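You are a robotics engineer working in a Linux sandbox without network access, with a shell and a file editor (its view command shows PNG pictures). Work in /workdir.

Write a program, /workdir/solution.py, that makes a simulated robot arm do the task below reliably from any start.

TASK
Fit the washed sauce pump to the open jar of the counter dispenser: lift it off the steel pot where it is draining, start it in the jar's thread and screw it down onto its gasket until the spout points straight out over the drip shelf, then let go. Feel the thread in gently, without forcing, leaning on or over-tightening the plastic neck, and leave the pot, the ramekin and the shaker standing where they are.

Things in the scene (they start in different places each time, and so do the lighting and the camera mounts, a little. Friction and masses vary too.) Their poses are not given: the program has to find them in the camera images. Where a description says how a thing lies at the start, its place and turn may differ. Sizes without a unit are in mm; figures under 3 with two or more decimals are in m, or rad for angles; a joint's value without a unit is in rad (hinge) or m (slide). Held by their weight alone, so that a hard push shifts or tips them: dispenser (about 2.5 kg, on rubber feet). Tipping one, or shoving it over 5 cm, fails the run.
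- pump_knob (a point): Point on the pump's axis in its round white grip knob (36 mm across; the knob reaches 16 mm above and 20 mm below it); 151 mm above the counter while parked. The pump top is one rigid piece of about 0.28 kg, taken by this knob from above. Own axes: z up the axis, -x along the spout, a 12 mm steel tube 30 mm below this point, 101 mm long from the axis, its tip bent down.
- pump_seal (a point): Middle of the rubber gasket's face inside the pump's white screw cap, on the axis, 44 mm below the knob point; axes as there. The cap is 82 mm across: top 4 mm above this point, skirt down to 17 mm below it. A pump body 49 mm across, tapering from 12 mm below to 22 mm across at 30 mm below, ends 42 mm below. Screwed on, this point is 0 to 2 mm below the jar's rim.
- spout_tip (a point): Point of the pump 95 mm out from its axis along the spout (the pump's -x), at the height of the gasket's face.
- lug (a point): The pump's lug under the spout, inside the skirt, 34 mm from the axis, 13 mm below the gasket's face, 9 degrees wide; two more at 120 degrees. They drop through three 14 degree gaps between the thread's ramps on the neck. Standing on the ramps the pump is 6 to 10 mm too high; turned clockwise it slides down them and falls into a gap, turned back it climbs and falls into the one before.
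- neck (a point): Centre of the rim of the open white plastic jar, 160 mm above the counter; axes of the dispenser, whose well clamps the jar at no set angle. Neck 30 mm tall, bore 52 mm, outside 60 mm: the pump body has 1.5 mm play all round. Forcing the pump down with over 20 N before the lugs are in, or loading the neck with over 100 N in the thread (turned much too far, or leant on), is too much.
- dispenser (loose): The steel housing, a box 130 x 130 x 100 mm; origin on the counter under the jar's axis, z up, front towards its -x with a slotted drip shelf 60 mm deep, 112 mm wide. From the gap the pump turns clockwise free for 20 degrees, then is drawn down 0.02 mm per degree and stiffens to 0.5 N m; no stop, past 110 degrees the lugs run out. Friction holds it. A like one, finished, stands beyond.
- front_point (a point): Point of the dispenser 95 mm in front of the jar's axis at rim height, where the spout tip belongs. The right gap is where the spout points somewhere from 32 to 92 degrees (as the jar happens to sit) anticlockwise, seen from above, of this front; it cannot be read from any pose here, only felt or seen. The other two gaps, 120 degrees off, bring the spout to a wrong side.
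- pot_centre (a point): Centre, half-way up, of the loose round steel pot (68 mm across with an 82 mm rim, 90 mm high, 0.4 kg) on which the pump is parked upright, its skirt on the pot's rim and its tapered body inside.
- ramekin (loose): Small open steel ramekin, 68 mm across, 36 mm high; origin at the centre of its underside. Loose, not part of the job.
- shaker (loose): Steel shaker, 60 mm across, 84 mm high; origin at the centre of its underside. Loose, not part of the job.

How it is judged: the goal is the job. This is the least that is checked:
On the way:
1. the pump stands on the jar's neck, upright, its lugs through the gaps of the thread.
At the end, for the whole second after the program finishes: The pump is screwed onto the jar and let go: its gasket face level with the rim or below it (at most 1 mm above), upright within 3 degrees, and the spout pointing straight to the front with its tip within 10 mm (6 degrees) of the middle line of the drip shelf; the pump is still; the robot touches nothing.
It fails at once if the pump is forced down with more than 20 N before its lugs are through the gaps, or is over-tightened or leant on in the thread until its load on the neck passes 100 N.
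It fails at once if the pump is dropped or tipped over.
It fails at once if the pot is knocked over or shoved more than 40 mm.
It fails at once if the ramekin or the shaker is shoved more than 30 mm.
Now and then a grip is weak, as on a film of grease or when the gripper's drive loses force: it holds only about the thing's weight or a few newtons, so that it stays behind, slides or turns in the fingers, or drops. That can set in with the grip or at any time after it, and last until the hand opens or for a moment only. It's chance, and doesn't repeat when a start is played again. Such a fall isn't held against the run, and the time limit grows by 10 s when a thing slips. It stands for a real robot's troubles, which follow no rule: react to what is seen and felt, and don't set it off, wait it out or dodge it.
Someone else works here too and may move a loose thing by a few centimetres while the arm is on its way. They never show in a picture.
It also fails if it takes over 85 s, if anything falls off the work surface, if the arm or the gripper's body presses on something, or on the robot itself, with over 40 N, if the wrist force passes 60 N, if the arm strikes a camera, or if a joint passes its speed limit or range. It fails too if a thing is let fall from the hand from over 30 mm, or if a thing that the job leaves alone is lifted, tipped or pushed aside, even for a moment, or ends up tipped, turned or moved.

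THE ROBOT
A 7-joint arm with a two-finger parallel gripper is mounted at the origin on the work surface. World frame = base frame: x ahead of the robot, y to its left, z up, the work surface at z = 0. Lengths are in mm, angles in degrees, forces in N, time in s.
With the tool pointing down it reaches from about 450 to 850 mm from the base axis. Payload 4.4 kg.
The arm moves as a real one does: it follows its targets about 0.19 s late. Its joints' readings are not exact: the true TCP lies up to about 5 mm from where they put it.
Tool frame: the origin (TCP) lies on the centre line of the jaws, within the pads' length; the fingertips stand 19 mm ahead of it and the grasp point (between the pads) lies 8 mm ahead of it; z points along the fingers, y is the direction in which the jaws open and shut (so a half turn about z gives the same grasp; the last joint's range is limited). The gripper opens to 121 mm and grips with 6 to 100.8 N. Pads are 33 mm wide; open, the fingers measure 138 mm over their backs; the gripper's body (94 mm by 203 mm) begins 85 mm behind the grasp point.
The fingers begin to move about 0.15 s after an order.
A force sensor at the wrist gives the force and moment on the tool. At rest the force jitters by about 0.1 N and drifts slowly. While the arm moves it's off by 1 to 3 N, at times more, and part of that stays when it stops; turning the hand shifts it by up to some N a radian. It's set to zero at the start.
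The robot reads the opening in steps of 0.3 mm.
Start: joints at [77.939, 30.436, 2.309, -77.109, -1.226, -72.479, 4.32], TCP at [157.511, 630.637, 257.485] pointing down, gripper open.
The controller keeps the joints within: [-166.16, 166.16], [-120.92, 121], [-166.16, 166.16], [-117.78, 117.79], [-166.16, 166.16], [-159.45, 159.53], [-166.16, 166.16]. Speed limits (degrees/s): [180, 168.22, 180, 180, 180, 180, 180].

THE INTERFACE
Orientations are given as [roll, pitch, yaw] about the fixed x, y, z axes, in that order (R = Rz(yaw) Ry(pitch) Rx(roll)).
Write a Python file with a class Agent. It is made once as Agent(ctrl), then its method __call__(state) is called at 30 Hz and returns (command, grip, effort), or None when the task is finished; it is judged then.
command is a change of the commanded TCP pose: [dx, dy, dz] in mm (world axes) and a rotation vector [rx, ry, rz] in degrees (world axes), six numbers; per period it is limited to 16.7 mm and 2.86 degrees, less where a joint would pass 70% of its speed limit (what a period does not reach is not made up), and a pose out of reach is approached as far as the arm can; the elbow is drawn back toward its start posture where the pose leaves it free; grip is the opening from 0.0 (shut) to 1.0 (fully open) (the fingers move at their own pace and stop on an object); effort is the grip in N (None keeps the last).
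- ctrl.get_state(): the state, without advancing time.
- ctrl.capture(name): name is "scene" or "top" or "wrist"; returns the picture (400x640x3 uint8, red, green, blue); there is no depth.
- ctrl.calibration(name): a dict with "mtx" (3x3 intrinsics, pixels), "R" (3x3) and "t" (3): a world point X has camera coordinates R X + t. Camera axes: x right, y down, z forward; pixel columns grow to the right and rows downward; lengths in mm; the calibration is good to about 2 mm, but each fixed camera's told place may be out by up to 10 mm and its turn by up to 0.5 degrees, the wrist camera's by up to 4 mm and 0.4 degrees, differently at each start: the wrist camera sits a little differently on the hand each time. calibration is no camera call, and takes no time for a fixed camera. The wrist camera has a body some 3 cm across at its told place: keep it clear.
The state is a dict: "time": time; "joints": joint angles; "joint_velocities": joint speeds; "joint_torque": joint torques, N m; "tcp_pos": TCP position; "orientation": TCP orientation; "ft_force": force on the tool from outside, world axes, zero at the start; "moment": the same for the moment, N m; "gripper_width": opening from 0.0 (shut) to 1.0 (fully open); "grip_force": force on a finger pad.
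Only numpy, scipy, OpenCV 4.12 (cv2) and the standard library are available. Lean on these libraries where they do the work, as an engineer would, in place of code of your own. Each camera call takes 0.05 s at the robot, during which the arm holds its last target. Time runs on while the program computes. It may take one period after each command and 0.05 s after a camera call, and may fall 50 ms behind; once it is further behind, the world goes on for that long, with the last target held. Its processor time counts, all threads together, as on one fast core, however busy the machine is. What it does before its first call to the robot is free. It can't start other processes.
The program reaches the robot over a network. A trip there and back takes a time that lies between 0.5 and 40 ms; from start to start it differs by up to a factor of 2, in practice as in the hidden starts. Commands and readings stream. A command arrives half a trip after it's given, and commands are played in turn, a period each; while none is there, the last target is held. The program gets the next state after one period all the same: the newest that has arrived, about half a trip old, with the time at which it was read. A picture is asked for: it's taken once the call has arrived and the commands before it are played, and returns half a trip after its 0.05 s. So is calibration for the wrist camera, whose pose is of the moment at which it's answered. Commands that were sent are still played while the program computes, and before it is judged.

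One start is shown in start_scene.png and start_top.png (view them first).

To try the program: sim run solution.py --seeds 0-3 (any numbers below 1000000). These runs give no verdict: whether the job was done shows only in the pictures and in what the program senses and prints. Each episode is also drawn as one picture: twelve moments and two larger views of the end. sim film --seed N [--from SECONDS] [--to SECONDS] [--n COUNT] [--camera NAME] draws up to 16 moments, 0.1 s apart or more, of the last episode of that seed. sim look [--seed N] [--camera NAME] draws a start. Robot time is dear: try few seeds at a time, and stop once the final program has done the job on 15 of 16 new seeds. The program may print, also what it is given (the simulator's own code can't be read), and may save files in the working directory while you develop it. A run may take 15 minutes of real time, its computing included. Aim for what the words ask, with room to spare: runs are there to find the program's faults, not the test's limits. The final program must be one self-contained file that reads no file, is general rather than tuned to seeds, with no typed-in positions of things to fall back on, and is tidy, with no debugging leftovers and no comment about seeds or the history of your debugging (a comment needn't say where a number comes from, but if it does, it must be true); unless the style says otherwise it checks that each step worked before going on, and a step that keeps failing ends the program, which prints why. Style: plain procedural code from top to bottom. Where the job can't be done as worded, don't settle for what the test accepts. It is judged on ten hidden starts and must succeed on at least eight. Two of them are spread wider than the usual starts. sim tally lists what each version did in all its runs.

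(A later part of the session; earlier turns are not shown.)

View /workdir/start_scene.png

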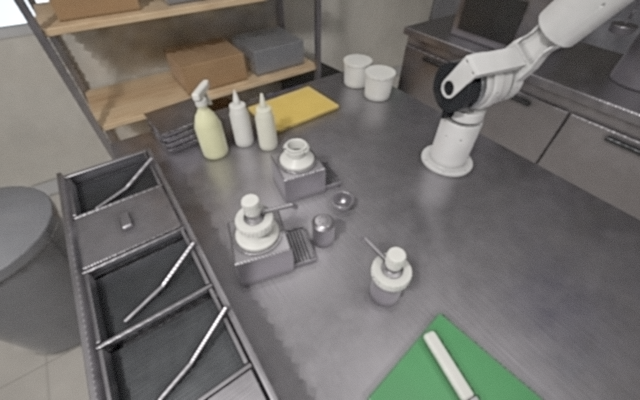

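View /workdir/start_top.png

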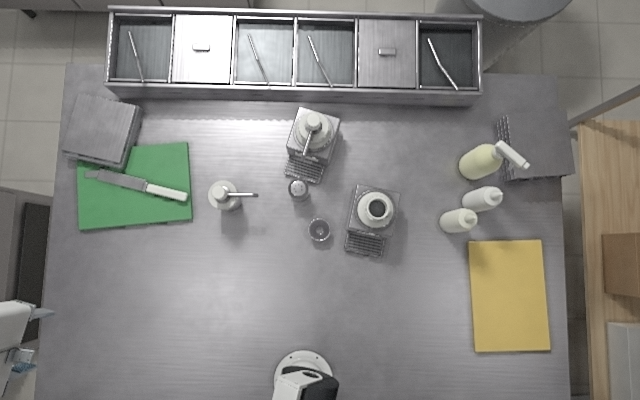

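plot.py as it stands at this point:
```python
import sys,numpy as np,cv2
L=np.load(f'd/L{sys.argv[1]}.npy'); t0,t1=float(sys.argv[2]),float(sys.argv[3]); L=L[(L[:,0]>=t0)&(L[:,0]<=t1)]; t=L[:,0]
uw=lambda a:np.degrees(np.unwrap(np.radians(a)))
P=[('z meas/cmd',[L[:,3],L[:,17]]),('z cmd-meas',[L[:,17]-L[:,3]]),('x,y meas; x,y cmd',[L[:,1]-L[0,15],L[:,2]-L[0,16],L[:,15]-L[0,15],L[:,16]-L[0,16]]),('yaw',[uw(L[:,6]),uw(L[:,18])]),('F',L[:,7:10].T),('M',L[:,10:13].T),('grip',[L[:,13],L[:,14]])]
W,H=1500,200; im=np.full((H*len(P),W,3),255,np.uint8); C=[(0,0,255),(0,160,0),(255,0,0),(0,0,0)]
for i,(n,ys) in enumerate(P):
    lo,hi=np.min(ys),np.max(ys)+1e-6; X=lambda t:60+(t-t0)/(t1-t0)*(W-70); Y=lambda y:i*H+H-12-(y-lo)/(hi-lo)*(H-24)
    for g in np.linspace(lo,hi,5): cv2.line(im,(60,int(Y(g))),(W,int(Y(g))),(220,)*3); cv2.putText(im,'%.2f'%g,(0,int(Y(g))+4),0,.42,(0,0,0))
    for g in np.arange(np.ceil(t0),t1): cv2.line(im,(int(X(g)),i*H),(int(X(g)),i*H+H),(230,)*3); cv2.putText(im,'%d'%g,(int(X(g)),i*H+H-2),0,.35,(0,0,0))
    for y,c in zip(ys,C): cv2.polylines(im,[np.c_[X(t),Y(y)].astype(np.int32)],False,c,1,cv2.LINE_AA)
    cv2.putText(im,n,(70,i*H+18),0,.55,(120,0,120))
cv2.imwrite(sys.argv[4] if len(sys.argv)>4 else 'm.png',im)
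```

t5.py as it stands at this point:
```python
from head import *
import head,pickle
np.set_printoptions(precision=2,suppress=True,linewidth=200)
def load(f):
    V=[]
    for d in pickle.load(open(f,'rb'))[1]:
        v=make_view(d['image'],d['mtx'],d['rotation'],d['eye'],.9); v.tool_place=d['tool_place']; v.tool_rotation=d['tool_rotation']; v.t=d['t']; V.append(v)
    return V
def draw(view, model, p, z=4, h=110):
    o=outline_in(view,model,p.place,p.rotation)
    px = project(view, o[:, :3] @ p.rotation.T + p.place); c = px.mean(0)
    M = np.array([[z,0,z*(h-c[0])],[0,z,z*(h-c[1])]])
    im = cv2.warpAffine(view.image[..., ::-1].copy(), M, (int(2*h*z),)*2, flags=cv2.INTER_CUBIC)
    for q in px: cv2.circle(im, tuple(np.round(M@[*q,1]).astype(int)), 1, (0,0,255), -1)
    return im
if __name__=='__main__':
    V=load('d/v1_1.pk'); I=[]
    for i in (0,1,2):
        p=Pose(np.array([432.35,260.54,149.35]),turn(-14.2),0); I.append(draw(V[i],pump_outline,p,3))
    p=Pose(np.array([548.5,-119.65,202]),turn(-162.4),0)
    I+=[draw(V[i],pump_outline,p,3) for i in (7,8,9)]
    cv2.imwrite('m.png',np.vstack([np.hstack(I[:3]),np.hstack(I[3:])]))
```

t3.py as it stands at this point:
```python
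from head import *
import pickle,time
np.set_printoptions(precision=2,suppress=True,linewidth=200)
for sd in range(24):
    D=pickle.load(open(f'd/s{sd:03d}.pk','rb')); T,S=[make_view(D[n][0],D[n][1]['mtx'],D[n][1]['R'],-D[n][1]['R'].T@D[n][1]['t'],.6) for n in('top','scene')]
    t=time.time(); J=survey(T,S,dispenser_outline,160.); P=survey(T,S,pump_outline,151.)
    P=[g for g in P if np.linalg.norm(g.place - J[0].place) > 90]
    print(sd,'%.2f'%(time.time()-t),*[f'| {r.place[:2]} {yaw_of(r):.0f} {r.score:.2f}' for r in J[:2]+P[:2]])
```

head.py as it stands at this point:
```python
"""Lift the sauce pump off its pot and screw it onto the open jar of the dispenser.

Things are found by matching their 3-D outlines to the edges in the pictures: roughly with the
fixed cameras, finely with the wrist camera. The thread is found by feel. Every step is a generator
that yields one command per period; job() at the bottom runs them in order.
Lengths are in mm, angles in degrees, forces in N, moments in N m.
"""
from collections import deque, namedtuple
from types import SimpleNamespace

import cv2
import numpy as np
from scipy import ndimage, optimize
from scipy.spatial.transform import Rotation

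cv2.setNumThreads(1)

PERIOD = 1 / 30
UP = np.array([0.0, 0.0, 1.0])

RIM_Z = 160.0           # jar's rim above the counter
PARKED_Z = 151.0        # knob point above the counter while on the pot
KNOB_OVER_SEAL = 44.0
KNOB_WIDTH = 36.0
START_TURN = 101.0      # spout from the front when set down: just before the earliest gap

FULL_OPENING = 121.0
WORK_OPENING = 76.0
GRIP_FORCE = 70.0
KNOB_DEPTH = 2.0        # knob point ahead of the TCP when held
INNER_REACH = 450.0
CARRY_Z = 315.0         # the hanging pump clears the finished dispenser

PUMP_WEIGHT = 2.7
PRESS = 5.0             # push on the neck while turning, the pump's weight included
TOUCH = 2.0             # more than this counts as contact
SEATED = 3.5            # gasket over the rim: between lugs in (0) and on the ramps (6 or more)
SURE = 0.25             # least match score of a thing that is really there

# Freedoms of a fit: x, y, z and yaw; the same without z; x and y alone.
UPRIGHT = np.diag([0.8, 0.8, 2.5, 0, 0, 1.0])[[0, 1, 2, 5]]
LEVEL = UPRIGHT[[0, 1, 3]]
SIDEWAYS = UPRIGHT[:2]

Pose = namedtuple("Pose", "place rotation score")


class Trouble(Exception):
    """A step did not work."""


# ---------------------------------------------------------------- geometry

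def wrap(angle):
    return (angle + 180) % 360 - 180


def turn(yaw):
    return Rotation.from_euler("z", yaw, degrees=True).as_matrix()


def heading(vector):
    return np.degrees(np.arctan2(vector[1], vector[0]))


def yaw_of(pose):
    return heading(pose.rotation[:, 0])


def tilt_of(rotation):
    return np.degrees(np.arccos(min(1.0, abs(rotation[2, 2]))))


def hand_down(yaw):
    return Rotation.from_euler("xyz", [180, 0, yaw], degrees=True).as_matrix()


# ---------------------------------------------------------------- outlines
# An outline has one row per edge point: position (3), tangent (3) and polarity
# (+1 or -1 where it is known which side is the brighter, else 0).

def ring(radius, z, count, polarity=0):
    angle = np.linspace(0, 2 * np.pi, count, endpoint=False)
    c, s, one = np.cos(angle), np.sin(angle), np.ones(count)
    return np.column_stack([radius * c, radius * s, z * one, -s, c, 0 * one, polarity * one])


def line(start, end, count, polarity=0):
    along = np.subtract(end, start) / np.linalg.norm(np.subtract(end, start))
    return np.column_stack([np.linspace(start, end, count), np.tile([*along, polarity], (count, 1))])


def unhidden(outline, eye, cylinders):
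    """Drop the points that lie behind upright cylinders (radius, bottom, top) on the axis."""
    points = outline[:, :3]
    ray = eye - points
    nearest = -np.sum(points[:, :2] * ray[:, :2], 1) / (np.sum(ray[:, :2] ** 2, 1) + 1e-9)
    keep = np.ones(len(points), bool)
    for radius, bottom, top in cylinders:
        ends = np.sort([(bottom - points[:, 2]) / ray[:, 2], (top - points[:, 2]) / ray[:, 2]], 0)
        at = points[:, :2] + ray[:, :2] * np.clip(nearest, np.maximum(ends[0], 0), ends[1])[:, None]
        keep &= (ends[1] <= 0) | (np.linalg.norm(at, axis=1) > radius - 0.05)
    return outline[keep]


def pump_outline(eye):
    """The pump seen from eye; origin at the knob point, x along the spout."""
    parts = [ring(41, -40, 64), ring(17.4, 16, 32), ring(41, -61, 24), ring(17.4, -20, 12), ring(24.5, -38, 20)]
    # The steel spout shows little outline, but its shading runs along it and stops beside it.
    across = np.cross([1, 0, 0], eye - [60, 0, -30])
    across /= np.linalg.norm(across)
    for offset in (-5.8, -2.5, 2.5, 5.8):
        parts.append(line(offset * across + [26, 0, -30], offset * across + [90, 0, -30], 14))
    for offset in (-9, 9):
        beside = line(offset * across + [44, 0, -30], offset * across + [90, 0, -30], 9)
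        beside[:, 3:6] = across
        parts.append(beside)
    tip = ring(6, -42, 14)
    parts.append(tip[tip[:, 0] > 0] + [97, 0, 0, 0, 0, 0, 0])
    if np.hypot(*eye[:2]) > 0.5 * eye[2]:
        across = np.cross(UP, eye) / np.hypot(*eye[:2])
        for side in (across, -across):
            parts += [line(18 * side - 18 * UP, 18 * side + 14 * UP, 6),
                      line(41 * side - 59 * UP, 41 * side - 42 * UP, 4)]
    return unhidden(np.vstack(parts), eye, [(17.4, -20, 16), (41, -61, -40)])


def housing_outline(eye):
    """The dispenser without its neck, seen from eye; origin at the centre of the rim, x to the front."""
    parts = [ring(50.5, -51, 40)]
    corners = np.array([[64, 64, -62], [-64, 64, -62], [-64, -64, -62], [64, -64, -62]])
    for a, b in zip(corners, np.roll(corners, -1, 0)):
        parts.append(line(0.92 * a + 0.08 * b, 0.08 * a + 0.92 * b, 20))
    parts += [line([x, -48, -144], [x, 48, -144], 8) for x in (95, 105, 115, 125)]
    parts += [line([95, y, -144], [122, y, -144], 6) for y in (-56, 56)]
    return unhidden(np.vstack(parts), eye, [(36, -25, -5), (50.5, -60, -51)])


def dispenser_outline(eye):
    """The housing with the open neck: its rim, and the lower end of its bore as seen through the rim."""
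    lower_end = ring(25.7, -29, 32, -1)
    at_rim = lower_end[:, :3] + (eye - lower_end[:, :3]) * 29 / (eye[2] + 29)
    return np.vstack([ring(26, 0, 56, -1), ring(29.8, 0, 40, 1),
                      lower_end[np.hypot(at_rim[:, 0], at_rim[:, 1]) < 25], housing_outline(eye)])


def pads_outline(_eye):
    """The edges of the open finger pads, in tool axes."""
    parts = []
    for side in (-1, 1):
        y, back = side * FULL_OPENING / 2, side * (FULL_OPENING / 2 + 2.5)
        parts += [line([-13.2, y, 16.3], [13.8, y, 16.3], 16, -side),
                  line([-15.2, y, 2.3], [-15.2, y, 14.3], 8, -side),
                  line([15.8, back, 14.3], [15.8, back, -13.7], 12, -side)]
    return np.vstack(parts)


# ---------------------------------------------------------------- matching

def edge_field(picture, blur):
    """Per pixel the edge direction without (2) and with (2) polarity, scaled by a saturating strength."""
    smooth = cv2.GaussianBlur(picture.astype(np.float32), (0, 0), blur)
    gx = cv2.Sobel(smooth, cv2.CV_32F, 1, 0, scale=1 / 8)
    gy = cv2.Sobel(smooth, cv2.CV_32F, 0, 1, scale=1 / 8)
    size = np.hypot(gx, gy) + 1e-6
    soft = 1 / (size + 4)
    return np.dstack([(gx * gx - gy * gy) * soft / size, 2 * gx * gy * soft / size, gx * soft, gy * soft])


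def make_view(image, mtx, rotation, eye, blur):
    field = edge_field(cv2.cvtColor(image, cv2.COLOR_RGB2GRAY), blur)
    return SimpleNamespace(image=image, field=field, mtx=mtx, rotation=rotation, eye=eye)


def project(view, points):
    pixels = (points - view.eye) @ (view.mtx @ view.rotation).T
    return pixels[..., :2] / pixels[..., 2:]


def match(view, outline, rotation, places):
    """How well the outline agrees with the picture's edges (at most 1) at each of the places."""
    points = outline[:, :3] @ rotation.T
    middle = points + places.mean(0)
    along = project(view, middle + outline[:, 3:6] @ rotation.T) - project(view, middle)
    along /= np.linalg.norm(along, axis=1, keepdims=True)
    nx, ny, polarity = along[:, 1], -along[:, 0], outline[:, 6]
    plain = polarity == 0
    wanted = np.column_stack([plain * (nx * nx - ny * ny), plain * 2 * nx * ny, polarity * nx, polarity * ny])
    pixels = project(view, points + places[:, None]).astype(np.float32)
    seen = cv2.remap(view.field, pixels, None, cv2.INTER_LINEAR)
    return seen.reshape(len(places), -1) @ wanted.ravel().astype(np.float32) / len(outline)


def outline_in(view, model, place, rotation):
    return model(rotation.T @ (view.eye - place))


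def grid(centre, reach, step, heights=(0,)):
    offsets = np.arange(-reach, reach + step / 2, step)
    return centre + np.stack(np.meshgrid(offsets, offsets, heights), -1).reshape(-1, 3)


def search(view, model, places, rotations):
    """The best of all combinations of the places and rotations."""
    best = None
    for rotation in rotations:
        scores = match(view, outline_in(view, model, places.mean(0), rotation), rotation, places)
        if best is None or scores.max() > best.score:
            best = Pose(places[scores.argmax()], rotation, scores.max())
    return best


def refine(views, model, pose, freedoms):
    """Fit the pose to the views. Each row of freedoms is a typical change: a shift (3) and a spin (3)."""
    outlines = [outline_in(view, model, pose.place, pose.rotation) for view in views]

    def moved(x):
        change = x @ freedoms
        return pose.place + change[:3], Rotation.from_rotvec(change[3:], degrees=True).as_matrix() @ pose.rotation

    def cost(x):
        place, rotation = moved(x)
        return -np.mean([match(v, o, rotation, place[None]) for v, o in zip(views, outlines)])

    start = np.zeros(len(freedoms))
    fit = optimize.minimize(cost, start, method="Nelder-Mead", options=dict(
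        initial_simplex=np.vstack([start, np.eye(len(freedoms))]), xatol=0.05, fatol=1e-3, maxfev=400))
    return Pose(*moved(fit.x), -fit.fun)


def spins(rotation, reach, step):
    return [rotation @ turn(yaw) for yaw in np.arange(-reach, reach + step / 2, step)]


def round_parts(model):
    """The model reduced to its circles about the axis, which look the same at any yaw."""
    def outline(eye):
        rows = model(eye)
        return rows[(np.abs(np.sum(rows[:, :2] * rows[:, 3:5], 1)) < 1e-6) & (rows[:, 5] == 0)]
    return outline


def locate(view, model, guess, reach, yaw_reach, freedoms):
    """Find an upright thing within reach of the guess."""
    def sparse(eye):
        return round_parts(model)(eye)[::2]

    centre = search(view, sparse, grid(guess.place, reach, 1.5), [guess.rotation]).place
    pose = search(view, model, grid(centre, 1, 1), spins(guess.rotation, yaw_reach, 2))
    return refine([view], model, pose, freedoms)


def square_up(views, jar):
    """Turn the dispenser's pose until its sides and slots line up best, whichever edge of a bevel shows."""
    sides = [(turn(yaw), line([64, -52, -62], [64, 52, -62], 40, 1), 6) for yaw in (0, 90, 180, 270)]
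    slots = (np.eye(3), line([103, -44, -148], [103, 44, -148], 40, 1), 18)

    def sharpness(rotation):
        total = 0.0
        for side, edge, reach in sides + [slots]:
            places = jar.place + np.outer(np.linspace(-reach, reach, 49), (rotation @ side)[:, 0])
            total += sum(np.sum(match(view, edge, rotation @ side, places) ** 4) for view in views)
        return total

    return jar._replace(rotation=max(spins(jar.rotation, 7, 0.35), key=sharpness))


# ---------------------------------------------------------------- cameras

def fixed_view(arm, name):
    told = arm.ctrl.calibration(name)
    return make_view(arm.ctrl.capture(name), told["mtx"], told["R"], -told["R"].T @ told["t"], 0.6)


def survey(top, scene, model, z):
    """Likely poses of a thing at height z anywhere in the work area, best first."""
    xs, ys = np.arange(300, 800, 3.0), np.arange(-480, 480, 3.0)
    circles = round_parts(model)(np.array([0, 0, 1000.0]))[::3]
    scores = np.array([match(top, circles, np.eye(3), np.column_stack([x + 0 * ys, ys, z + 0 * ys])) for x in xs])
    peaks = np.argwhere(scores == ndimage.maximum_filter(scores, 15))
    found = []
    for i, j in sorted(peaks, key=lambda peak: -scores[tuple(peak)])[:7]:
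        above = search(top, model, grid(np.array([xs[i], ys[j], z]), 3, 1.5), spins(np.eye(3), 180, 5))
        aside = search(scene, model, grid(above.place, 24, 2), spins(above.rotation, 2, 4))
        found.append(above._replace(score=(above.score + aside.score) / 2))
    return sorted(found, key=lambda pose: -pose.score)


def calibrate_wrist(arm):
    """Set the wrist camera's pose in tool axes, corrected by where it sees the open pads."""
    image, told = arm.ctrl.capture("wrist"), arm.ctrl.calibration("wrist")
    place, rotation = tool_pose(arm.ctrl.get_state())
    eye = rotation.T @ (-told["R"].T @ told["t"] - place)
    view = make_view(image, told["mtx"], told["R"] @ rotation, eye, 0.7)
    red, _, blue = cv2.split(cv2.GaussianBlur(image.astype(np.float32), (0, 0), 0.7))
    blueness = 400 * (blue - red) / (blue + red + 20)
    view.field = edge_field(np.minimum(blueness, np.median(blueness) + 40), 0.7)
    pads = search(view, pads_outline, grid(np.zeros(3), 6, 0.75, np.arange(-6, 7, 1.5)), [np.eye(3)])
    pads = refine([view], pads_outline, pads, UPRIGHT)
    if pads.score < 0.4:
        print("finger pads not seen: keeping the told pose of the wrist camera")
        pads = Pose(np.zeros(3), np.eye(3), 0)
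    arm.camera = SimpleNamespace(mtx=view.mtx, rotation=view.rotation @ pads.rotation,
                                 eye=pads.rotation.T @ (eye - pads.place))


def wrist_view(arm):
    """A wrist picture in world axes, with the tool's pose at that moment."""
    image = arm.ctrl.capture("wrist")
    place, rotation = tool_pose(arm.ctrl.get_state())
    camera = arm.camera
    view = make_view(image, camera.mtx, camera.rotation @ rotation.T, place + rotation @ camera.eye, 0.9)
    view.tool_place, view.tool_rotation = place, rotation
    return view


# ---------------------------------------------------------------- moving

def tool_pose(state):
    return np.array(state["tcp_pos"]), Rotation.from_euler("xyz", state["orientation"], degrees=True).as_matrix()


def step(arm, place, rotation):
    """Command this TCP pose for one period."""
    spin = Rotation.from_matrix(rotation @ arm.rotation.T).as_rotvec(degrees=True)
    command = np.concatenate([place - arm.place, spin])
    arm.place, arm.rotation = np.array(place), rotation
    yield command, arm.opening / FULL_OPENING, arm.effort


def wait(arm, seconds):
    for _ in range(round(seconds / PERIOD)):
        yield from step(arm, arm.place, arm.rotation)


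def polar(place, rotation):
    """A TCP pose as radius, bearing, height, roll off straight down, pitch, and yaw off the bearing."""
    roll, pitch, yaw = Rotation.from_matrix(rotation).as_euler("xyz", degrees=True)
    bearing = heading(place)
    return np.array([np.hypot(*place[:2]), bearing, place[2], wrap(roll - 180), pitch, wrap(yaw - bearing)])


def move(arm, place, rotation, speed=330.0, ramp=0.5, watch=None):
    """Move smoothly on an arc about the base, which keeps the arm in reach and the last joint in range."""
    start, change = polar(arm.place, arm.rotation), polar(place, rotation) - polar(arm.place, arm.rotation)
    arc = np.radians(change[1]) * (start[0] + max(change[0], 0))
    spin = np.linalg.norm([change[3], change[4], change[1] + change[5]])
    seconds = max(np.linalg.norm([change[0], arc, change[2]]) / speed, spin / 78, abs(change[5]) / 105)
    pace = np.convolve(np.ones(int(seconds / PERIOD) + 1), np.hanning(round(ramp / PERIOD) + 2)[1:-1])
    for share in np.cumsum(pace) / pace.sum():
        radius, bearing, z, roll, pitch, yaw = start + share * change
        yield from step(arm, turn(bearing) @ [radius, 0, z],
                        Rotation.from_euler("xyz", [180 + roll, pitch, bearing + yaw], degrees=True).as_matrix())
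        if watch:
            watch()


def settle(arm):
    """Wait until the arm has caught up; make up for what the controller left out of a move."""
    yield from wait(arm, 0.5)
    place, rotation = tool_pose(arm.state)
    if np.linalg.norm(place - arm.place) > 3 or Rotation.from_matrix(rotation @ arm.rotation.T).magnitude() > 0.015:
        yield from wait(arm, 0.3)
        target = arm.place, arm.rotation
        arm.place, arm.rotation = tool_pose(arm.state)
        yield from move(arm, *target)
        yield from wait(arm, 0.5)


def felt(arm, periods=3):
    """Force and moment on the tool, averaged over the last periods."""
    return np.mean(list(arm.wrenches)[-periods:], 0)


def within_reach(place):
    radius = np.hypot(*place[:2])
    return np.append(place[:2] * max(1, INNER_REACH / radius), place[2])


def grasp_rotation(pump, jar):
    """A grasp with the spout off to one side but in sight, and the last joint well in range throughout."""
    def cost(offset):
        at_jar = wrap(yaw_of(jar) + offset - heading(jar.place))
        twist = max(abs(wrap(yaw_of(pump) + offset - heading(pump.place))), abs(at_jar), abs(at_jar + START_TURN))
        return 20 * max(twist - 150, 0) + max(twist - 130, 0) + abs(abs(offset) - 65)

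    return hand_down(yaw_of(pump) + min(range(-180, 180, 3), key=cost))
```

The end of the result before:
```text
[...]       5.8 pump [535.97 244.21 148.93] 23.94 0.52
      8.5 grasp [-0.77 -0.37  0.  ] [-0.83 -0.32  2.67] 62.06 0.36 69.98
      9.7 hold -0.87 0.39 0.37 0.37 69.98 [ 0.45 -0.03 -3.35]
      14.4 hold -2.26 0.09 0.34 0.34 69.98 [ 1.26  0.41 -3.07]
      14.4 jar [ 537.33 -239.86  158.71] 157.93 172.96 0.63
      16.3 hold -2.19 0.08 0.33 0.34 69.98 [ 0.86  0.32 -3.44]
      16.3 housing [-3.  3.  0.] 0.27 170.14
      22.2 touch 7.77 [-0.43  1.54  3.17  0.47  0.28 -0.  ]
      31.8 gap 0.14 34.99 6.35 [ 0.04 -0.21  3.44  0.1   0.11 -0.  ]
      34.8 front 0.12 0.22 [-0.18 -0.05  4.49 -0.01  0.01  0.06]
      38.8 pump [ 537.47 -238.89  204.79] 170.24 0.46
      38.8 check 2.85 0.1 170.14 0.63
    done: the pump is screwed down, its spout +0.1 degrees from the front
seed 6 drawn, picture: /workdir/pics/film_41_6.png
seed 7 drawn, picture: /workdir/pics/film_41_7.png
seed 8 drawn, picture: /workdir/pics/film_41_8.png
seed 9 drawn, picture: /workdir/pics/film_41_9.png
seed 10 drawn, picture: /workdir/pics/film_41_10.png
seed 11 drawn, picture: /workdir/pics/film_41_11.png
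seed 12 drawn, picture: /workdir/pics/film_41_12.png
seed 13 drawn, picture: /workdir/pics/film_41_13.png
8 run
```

```bash
cd /workdir; python3 plot.py 9 7 45; cat > t8.py <<'E'
from t5 import *
import re
t=open('o.txt').read(); C=[];H=[]
for m in re.finditer(r'seed (\d+): ran.*?jar \[(.*?)\] (\S+).*?housing \[.*?\] \S+ (\S+)',t,re.S):
    V=load(f'd/L{m[1]}.pk'); p=Pose(np.array([*map(float,m[2].split()[:2]),float(m[3])]),turn(float(m[4])),0)
    p=refine([V[5]],lambda e:dispenser_outline(e)[:110],p,SIDEWAYS)
    C+=[(V[5],p),(V[6],p),(V[7],p),(V[8],p)]; H.append((V[5],V[6],p))
pickle.dump(H,open('d/H.pk','wb'))
def scan(f,A,B,n=8):
    S=np.array([[np.mean([match(v,f(a,b),p.rotation,p.place[None])[0] for v,p in C]) for b in B] for a in A])
    pk=np.argwhere(S==ndimage.maximum_filter(S,(5,9))); pk=sorted(pk,key=lambda p:-S[tuple(p)])[:n]
    print([(float(A[i]),float(B[j]),round(float(S[i,j]),2)) for i,j in pk])
scan(lambda a,b:ring(a,b,60),np.arange(47,64,.5),np.arange(-66,-42,1.))
def sq(h,z):
    c=np.array([[h,h,z],[-h,h,z],[-h,-h,z],[h,-h,z]]); return np.vstack([line(.92*a+.08*b,.08*a+.92*b,20) for a,b in zip(c,np.roll(c,-1,0))])
scan(sq,np.arange(60,68,.25),np.arange(-72,-54,1.))
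scan(lambda a,b:np.vstack([line([98,s*a,b],[120,s*a,b],10) for s in(-1,1)]),np.arange(50,60,.5),np.arange(-160,-130,1.))
for pol in (1,-1): scan(lambda a,b:line([a,-42,b],[a,42,b],20,pol),np.arange(72,130,.5),np.arange(-160,-136,1.))
E
python3 t8.py
```

View /workdir/m.png

```text
[(49.5, -45.0, 0.52), (61.0, -47.0, 0.32), (53.5, -46.0, 0.3)]
[(61.5, -60.0, 0.52), (64.75, -61.0, 0.46)]
[(54.0, -143.0, 0.39), (59.5, -136.0, 0.28)]
[(92.5, -154.0, 0.46), (81.5, -138.0, 0.45), (100.5, -146.0, 0.43), (109.5, -146.0, 0.4), (73.0, -139.0, 0.39), (74.5, -156.0, 0.37), (118.0, -144.0, 0.29), (124.5, -137.0, 0.18)]
[(88.0, -154.0, 0.42), (77.5, -139.0, 0.42), (96.0, -146.0, 0.41), (105.0, -146.0, 0.37), (113.0, -143.0, 0.35), (121.5, -137.0, 0.26), (129.5, -141.0, 0.23), (72.0, -160.0, -0.13)]
```

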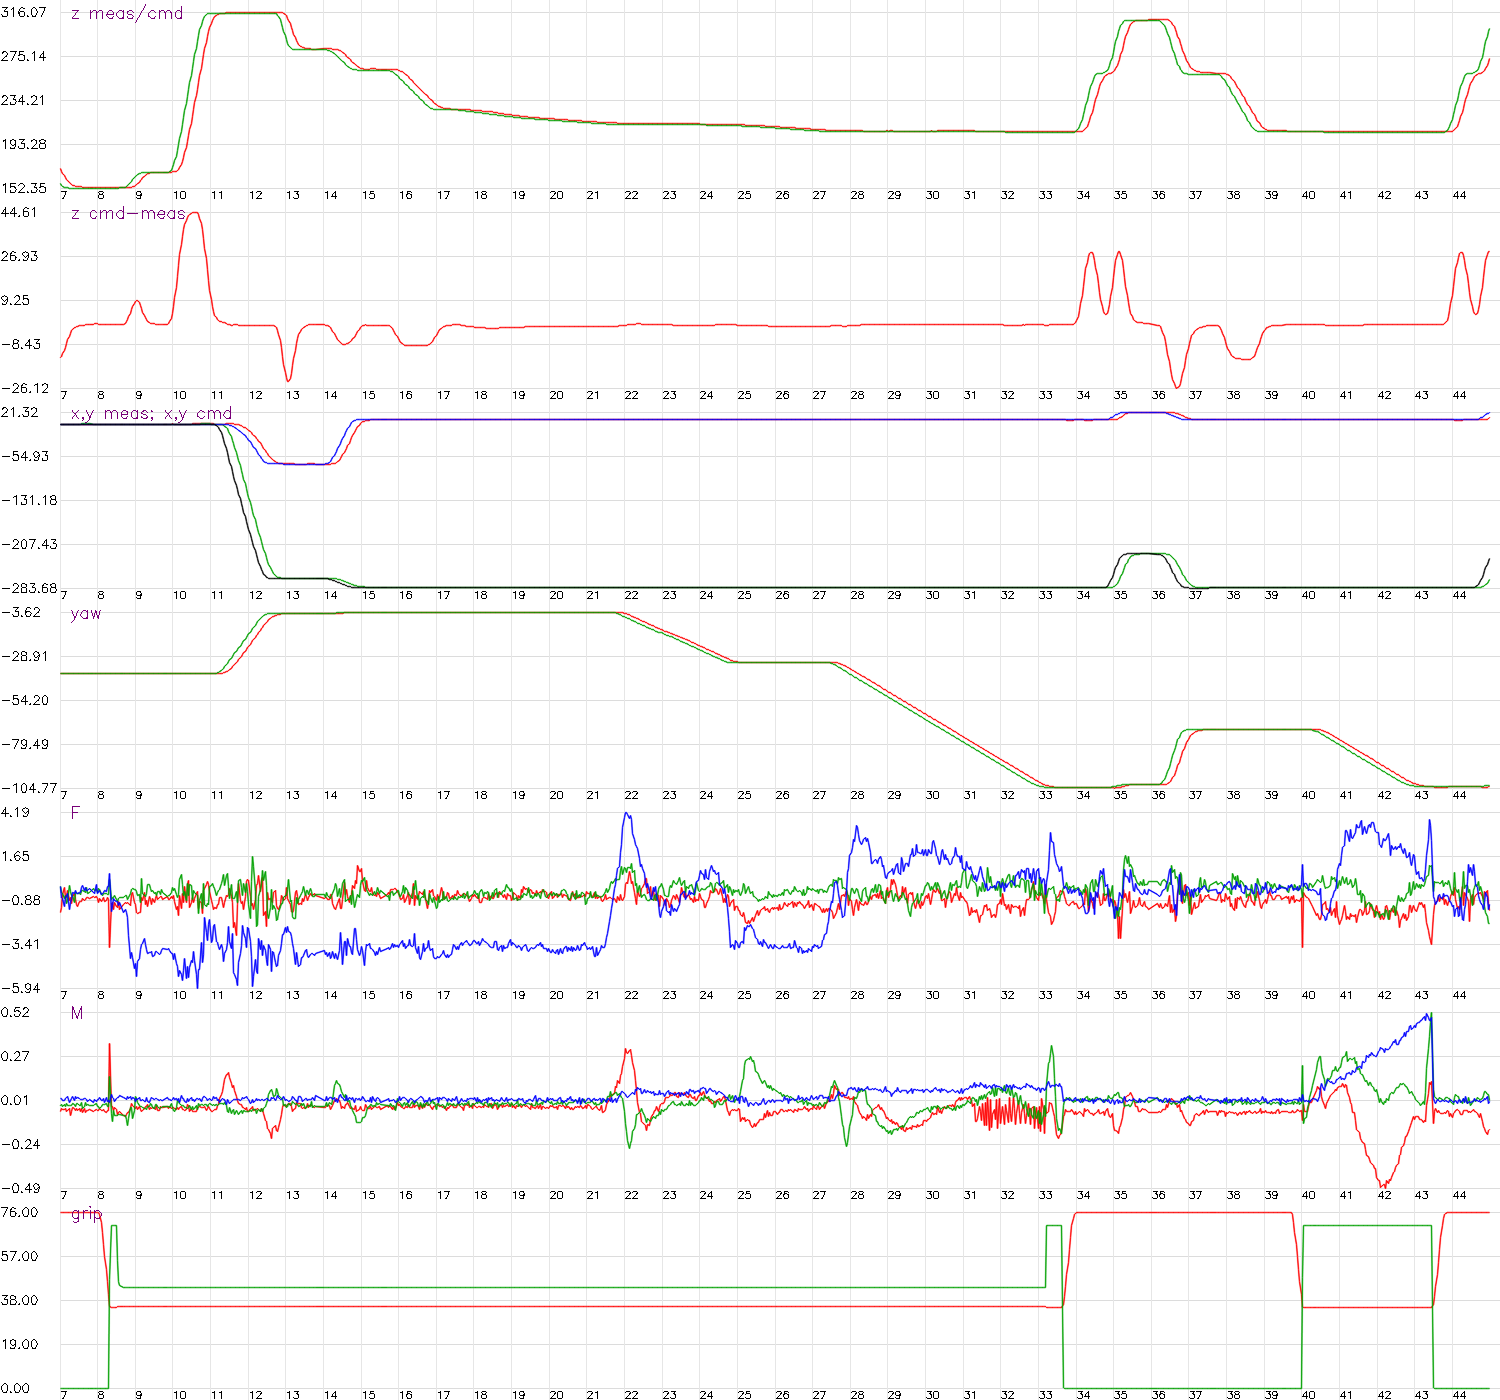

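```bash
cd /workdir; python3 - <<'E'
import pickle,cv2,numpy as np
D=pickle.load(open('d/s001.pk','rb')); P=[D[n][1]['mtx']@np.c_[D[n][1]['R'],D[n][1]['t']] for n in ('top','scene')]
for a,b in (((482,217),(255,85)),((481,126),(190,82)),((346.5,190),(286,161))):
    X=cv2.triangulatePoints(P[0],P[1],np.array(a,float),np.array(b,float)); print((X[:3]/X[3]).ravel())

s=open('head.py').read()
a=s.index('    parts = [ring(50.5, -51, 40)]'); b=s.index('def dispenser_outline')
s=s[:a]+'''    parts = [ring(50, -47, 48)]
    for half in (61.6, 64.8):       # the two edges of the top's bevel
        corners = np.array([[half, half, -60.5], [-half, half, -60.5], [-half, -half, -60.5], [half, -half, -60.5]])
        for a, b in zip(corners, np.roll(corners, -1, 0)):
            parts.append(line(0.92 * a + 0.08 * b, 0.08 * a + 0.92 * b, 10))
    parts += [line([x, -44, -145], [x, 44, -145], 6) for x in (91.5, 96, 100.5, 105, 109.5, 113.5)]
    parts += [line([95, y, -143], [122, y, -143], 6) for y in (-54.5, 54.5)]
    return unhidden(np.vstack(parts), eye, [(36, -25, -5), (50, -60, -47)])


'''+s[b:]
s=s.replace('''above._replace(score=(above.score + aside.score) / 2)''','''above._replace(score=(scores[i, j] + above.score + aside.score) / 3)''')
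open('head.py','w').write(s)
E
python3 t3.py; cat > t9.py <<'E'
from t5 import *
for a,b,p in pickle.load(open('d/H.pk','rb')):
    q=search(b, housing_outline, grid(p.place, 45, 1.5), [p.rotation]); n=search(b, housing_outline, grid(p.place, 3, 1.), [p.rotation])
    r=refine([b],housing_outline,n,SIDEWAYS); l=locate(a,dispenser_outline,p._replace(place=p.place+[30,-20,0]),60,30,UPRIGHT)
    print(b.tool_rotation.T@(q.place-p.place),round(q.score,2),b.tool_rotation.T@(r.place-p.place),round(r.score,2),l.place-p.place,wrap(yaw_of(l)-yaw_of(p)),l.score)
E
python3 t9.py
```

```text
[ 459.47207277 -441.8974112   195.24205795]
[ 666.42045899 -420.65659761  272.82493388]
[ 543.82069635 -102.81229696  158.45697339]
0 1.15 | [546. 213.] 160 0.58 | [742.5   6. ] -180 0.29 | [ 570.  -157.5] 150 0.49 | [760.5   7.5] -180 0.30
1 1.10 | [ 540.  -103.5] -165 0.52 | [705. 162.] -165 0.31 | [423.  274.5] -10 0.39 | [721.5 168. ] -170 0.36
2 1.10 | [525.  130.5] 165 0.56 | [454.5  -7.5] 60 0.27 | [ 535.5 -277.5] 65 0.50 | [760.5 -21. ] -170 0.32
3 1.04 | [ 498. -183.] -175 0.51 | [753.  -6.] -175 0.29 | [609.  136.5] 150 0.44 | [765.    1.5] -180 0.36
4 1.12 | [504. 201.] 160 0.58 | [720.   16.5] -165 0.32 | [ 549. -306.] 25 0.49 | [736.5  18. ] -165 0.37
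5 1.16 | [ 448.5 -301.5] 170 0.48 | [744.  -13.5] -180 0.30 | [480. 186.] -20 0.48 | [762.  -13.5] -180 0.32
6 1.12 | [528. 201.] 175 0.54 | [727.5  36. ] -5 0.29 | [ 499.5 -202.5] -30 0.46 | [744.  39.] 175 0.29
7 1.03 | [ 603. -141.] 170 0.53 | [712.5  24. ] -180 0.32 | [618.  166.5] -160 0.41 | [729.   25.5] -180 0.33
8 1.03 | [492. 243.] -170 0.51 | [709.5 -34.5] 170 0.26 | [ 466.5 -283.5] 65 0.37 | [726.  -34.5] 170 0.30
9 1.07 | [ 498.  -199.5] -170 0.49 | [ 718.5 -120. ] 165 0.30 | [490.5  79.5] -105 0.45 | [ 736.5 -124.5] 165 0.30
10 1.06 | [525. 153.] 165 0.57 | [730.5 -24. ] -10 0.30 | [ 495. -363.] 160 0.49 | [745.5 -24. ] 170 0.33
11 1.07 | [585. 192.] 160 0.55 | [703.5 -58.5] 170 0.29 | [ 498.  -277.5] 110 0.42 | [720. -60.] 170 0.31
12 1.04 | [ 630. -318.] 165 0.45 | [463.5 -18. ] -145 0.27 | [379.5 312. ] 35 0.49 | [732.  51.] -160 0.34
13 1.05 | [ 564.  -202.5] 170 0.47 | [753.   3.] 175 0.26 | [541.5 253.5] 20 0.45 | [766.5  13.5] -180 0.31
14 1.17 | [ 480. -273.] -165 0.49 | [703.5 -18. ] 165 0.27 | [469.5 259.5] 35 0.49 | [721.5 -24. ] 160 0.31
15 1.04 | [502.5 174. ] 160 0.53 | [738. 138.] -180 0.26 | [ 511.5 -321. ] 140 0.43 | [753.  139.5] -180 0.36
16 1.12 | [ 427.5 -327. ] 175 0.41 | [741.   0.] -180 0.29 | [534.  87.] -130 0.51 | [757.5   3. ] -180 0.40
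17 1.06 | [603. 189.] 175 0.59 | [730.5  27. ] -180 0.30 | [ 505.5 -265.5] -85 0.53 | [750.  27.] -180 0.32
18 1.02 | [ 636. -150.] 165 0.49 | [750.   13.5] -180 0.32 | [423. 168.] -80 0.51 | [765.  15.] -180 0.40
19 1.18 | [ 537. -264.] 165 0.47 | [739.5  36. ] -170 0.30 | [574.5 294. ] 105 0.51 | [754.5  39. ] -170 0.33
20 1.01 | [ 577.5 -213. ] -180 0.51 | [703.5 -21. ] -175 0.28 | [469.5 135. ] -55 0.51 | [718.5 -19.5] -170 0.33
21 1.03 | [550.5 160.5] -105 0.49 | [748.5  16.5] -180 0.31 | [ 610.5 -157.5] -35 0.48 | [765.   16.5] -180 0.32
22 1.01 | [ 574.5 -208.5] -175 0.49 | [433.5 -33. ] 120 0.26 | [501.   73.5] -140 0.43 | [736.5  -9. ] 165 0.30
23 1.01 | [670.5 163.5] 165 0.57 | [747.   -4.5] -175 0.25 | [ 418.5 -160.5] 5 0.48 | [759. -12.] -180 0.34
[0. 0. 0.] 0.25 [ 0.07  0.41 -0.  ] 0.26 [ 0.13 -0.08 -1.14] -0.11870914152535761 0.6817546486854553
[0. 0. 0.] 0.2 [-0.25  0.74 -0.  ] 0.22 [-0.28 -0.15 -1.85] -0.04551591788111864 0.6842260956764221
[0. 0. 0.] 0.27 [-0.19  0.65 -0.  ] 0.29 [ 0.1  -0.   -1.09] -0.20388600872851725 0.6366265416145325
[0. 0. 0.] 0.26 [-0.17  0.52 -0.  ] 0.27 [ 0.33 -0.28 -0.17] -0.22517402704588108 0.64667147397995
[0. 0. 0.] 0.24 [-0.2  -0.27 -0.  ] 0.25 [ 0.33  0.17 -3.22] -0.10161750121730506 0.6958478093147278
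[-1.36  0.63 -0.  ] 0.22 [-0.42  0.72 -0.  ] 0.25 [-0.09 -0.3  -0.72] 0.35739566535758627 0.6954684853553772
[-1.37  0.6  -0.  ] 0.28 [-0.88 -0.25 -0.  ] 0.3 [-0.11  0.14  0.67] -0.006429019981169404 0.6849740743637085
[0. 0. 0.] 0.26 [-0.66 -0.01 -0.  ] 0.27 [0.39 0.06 0.93] 0.5186229875151867 0.6502348184585571
```

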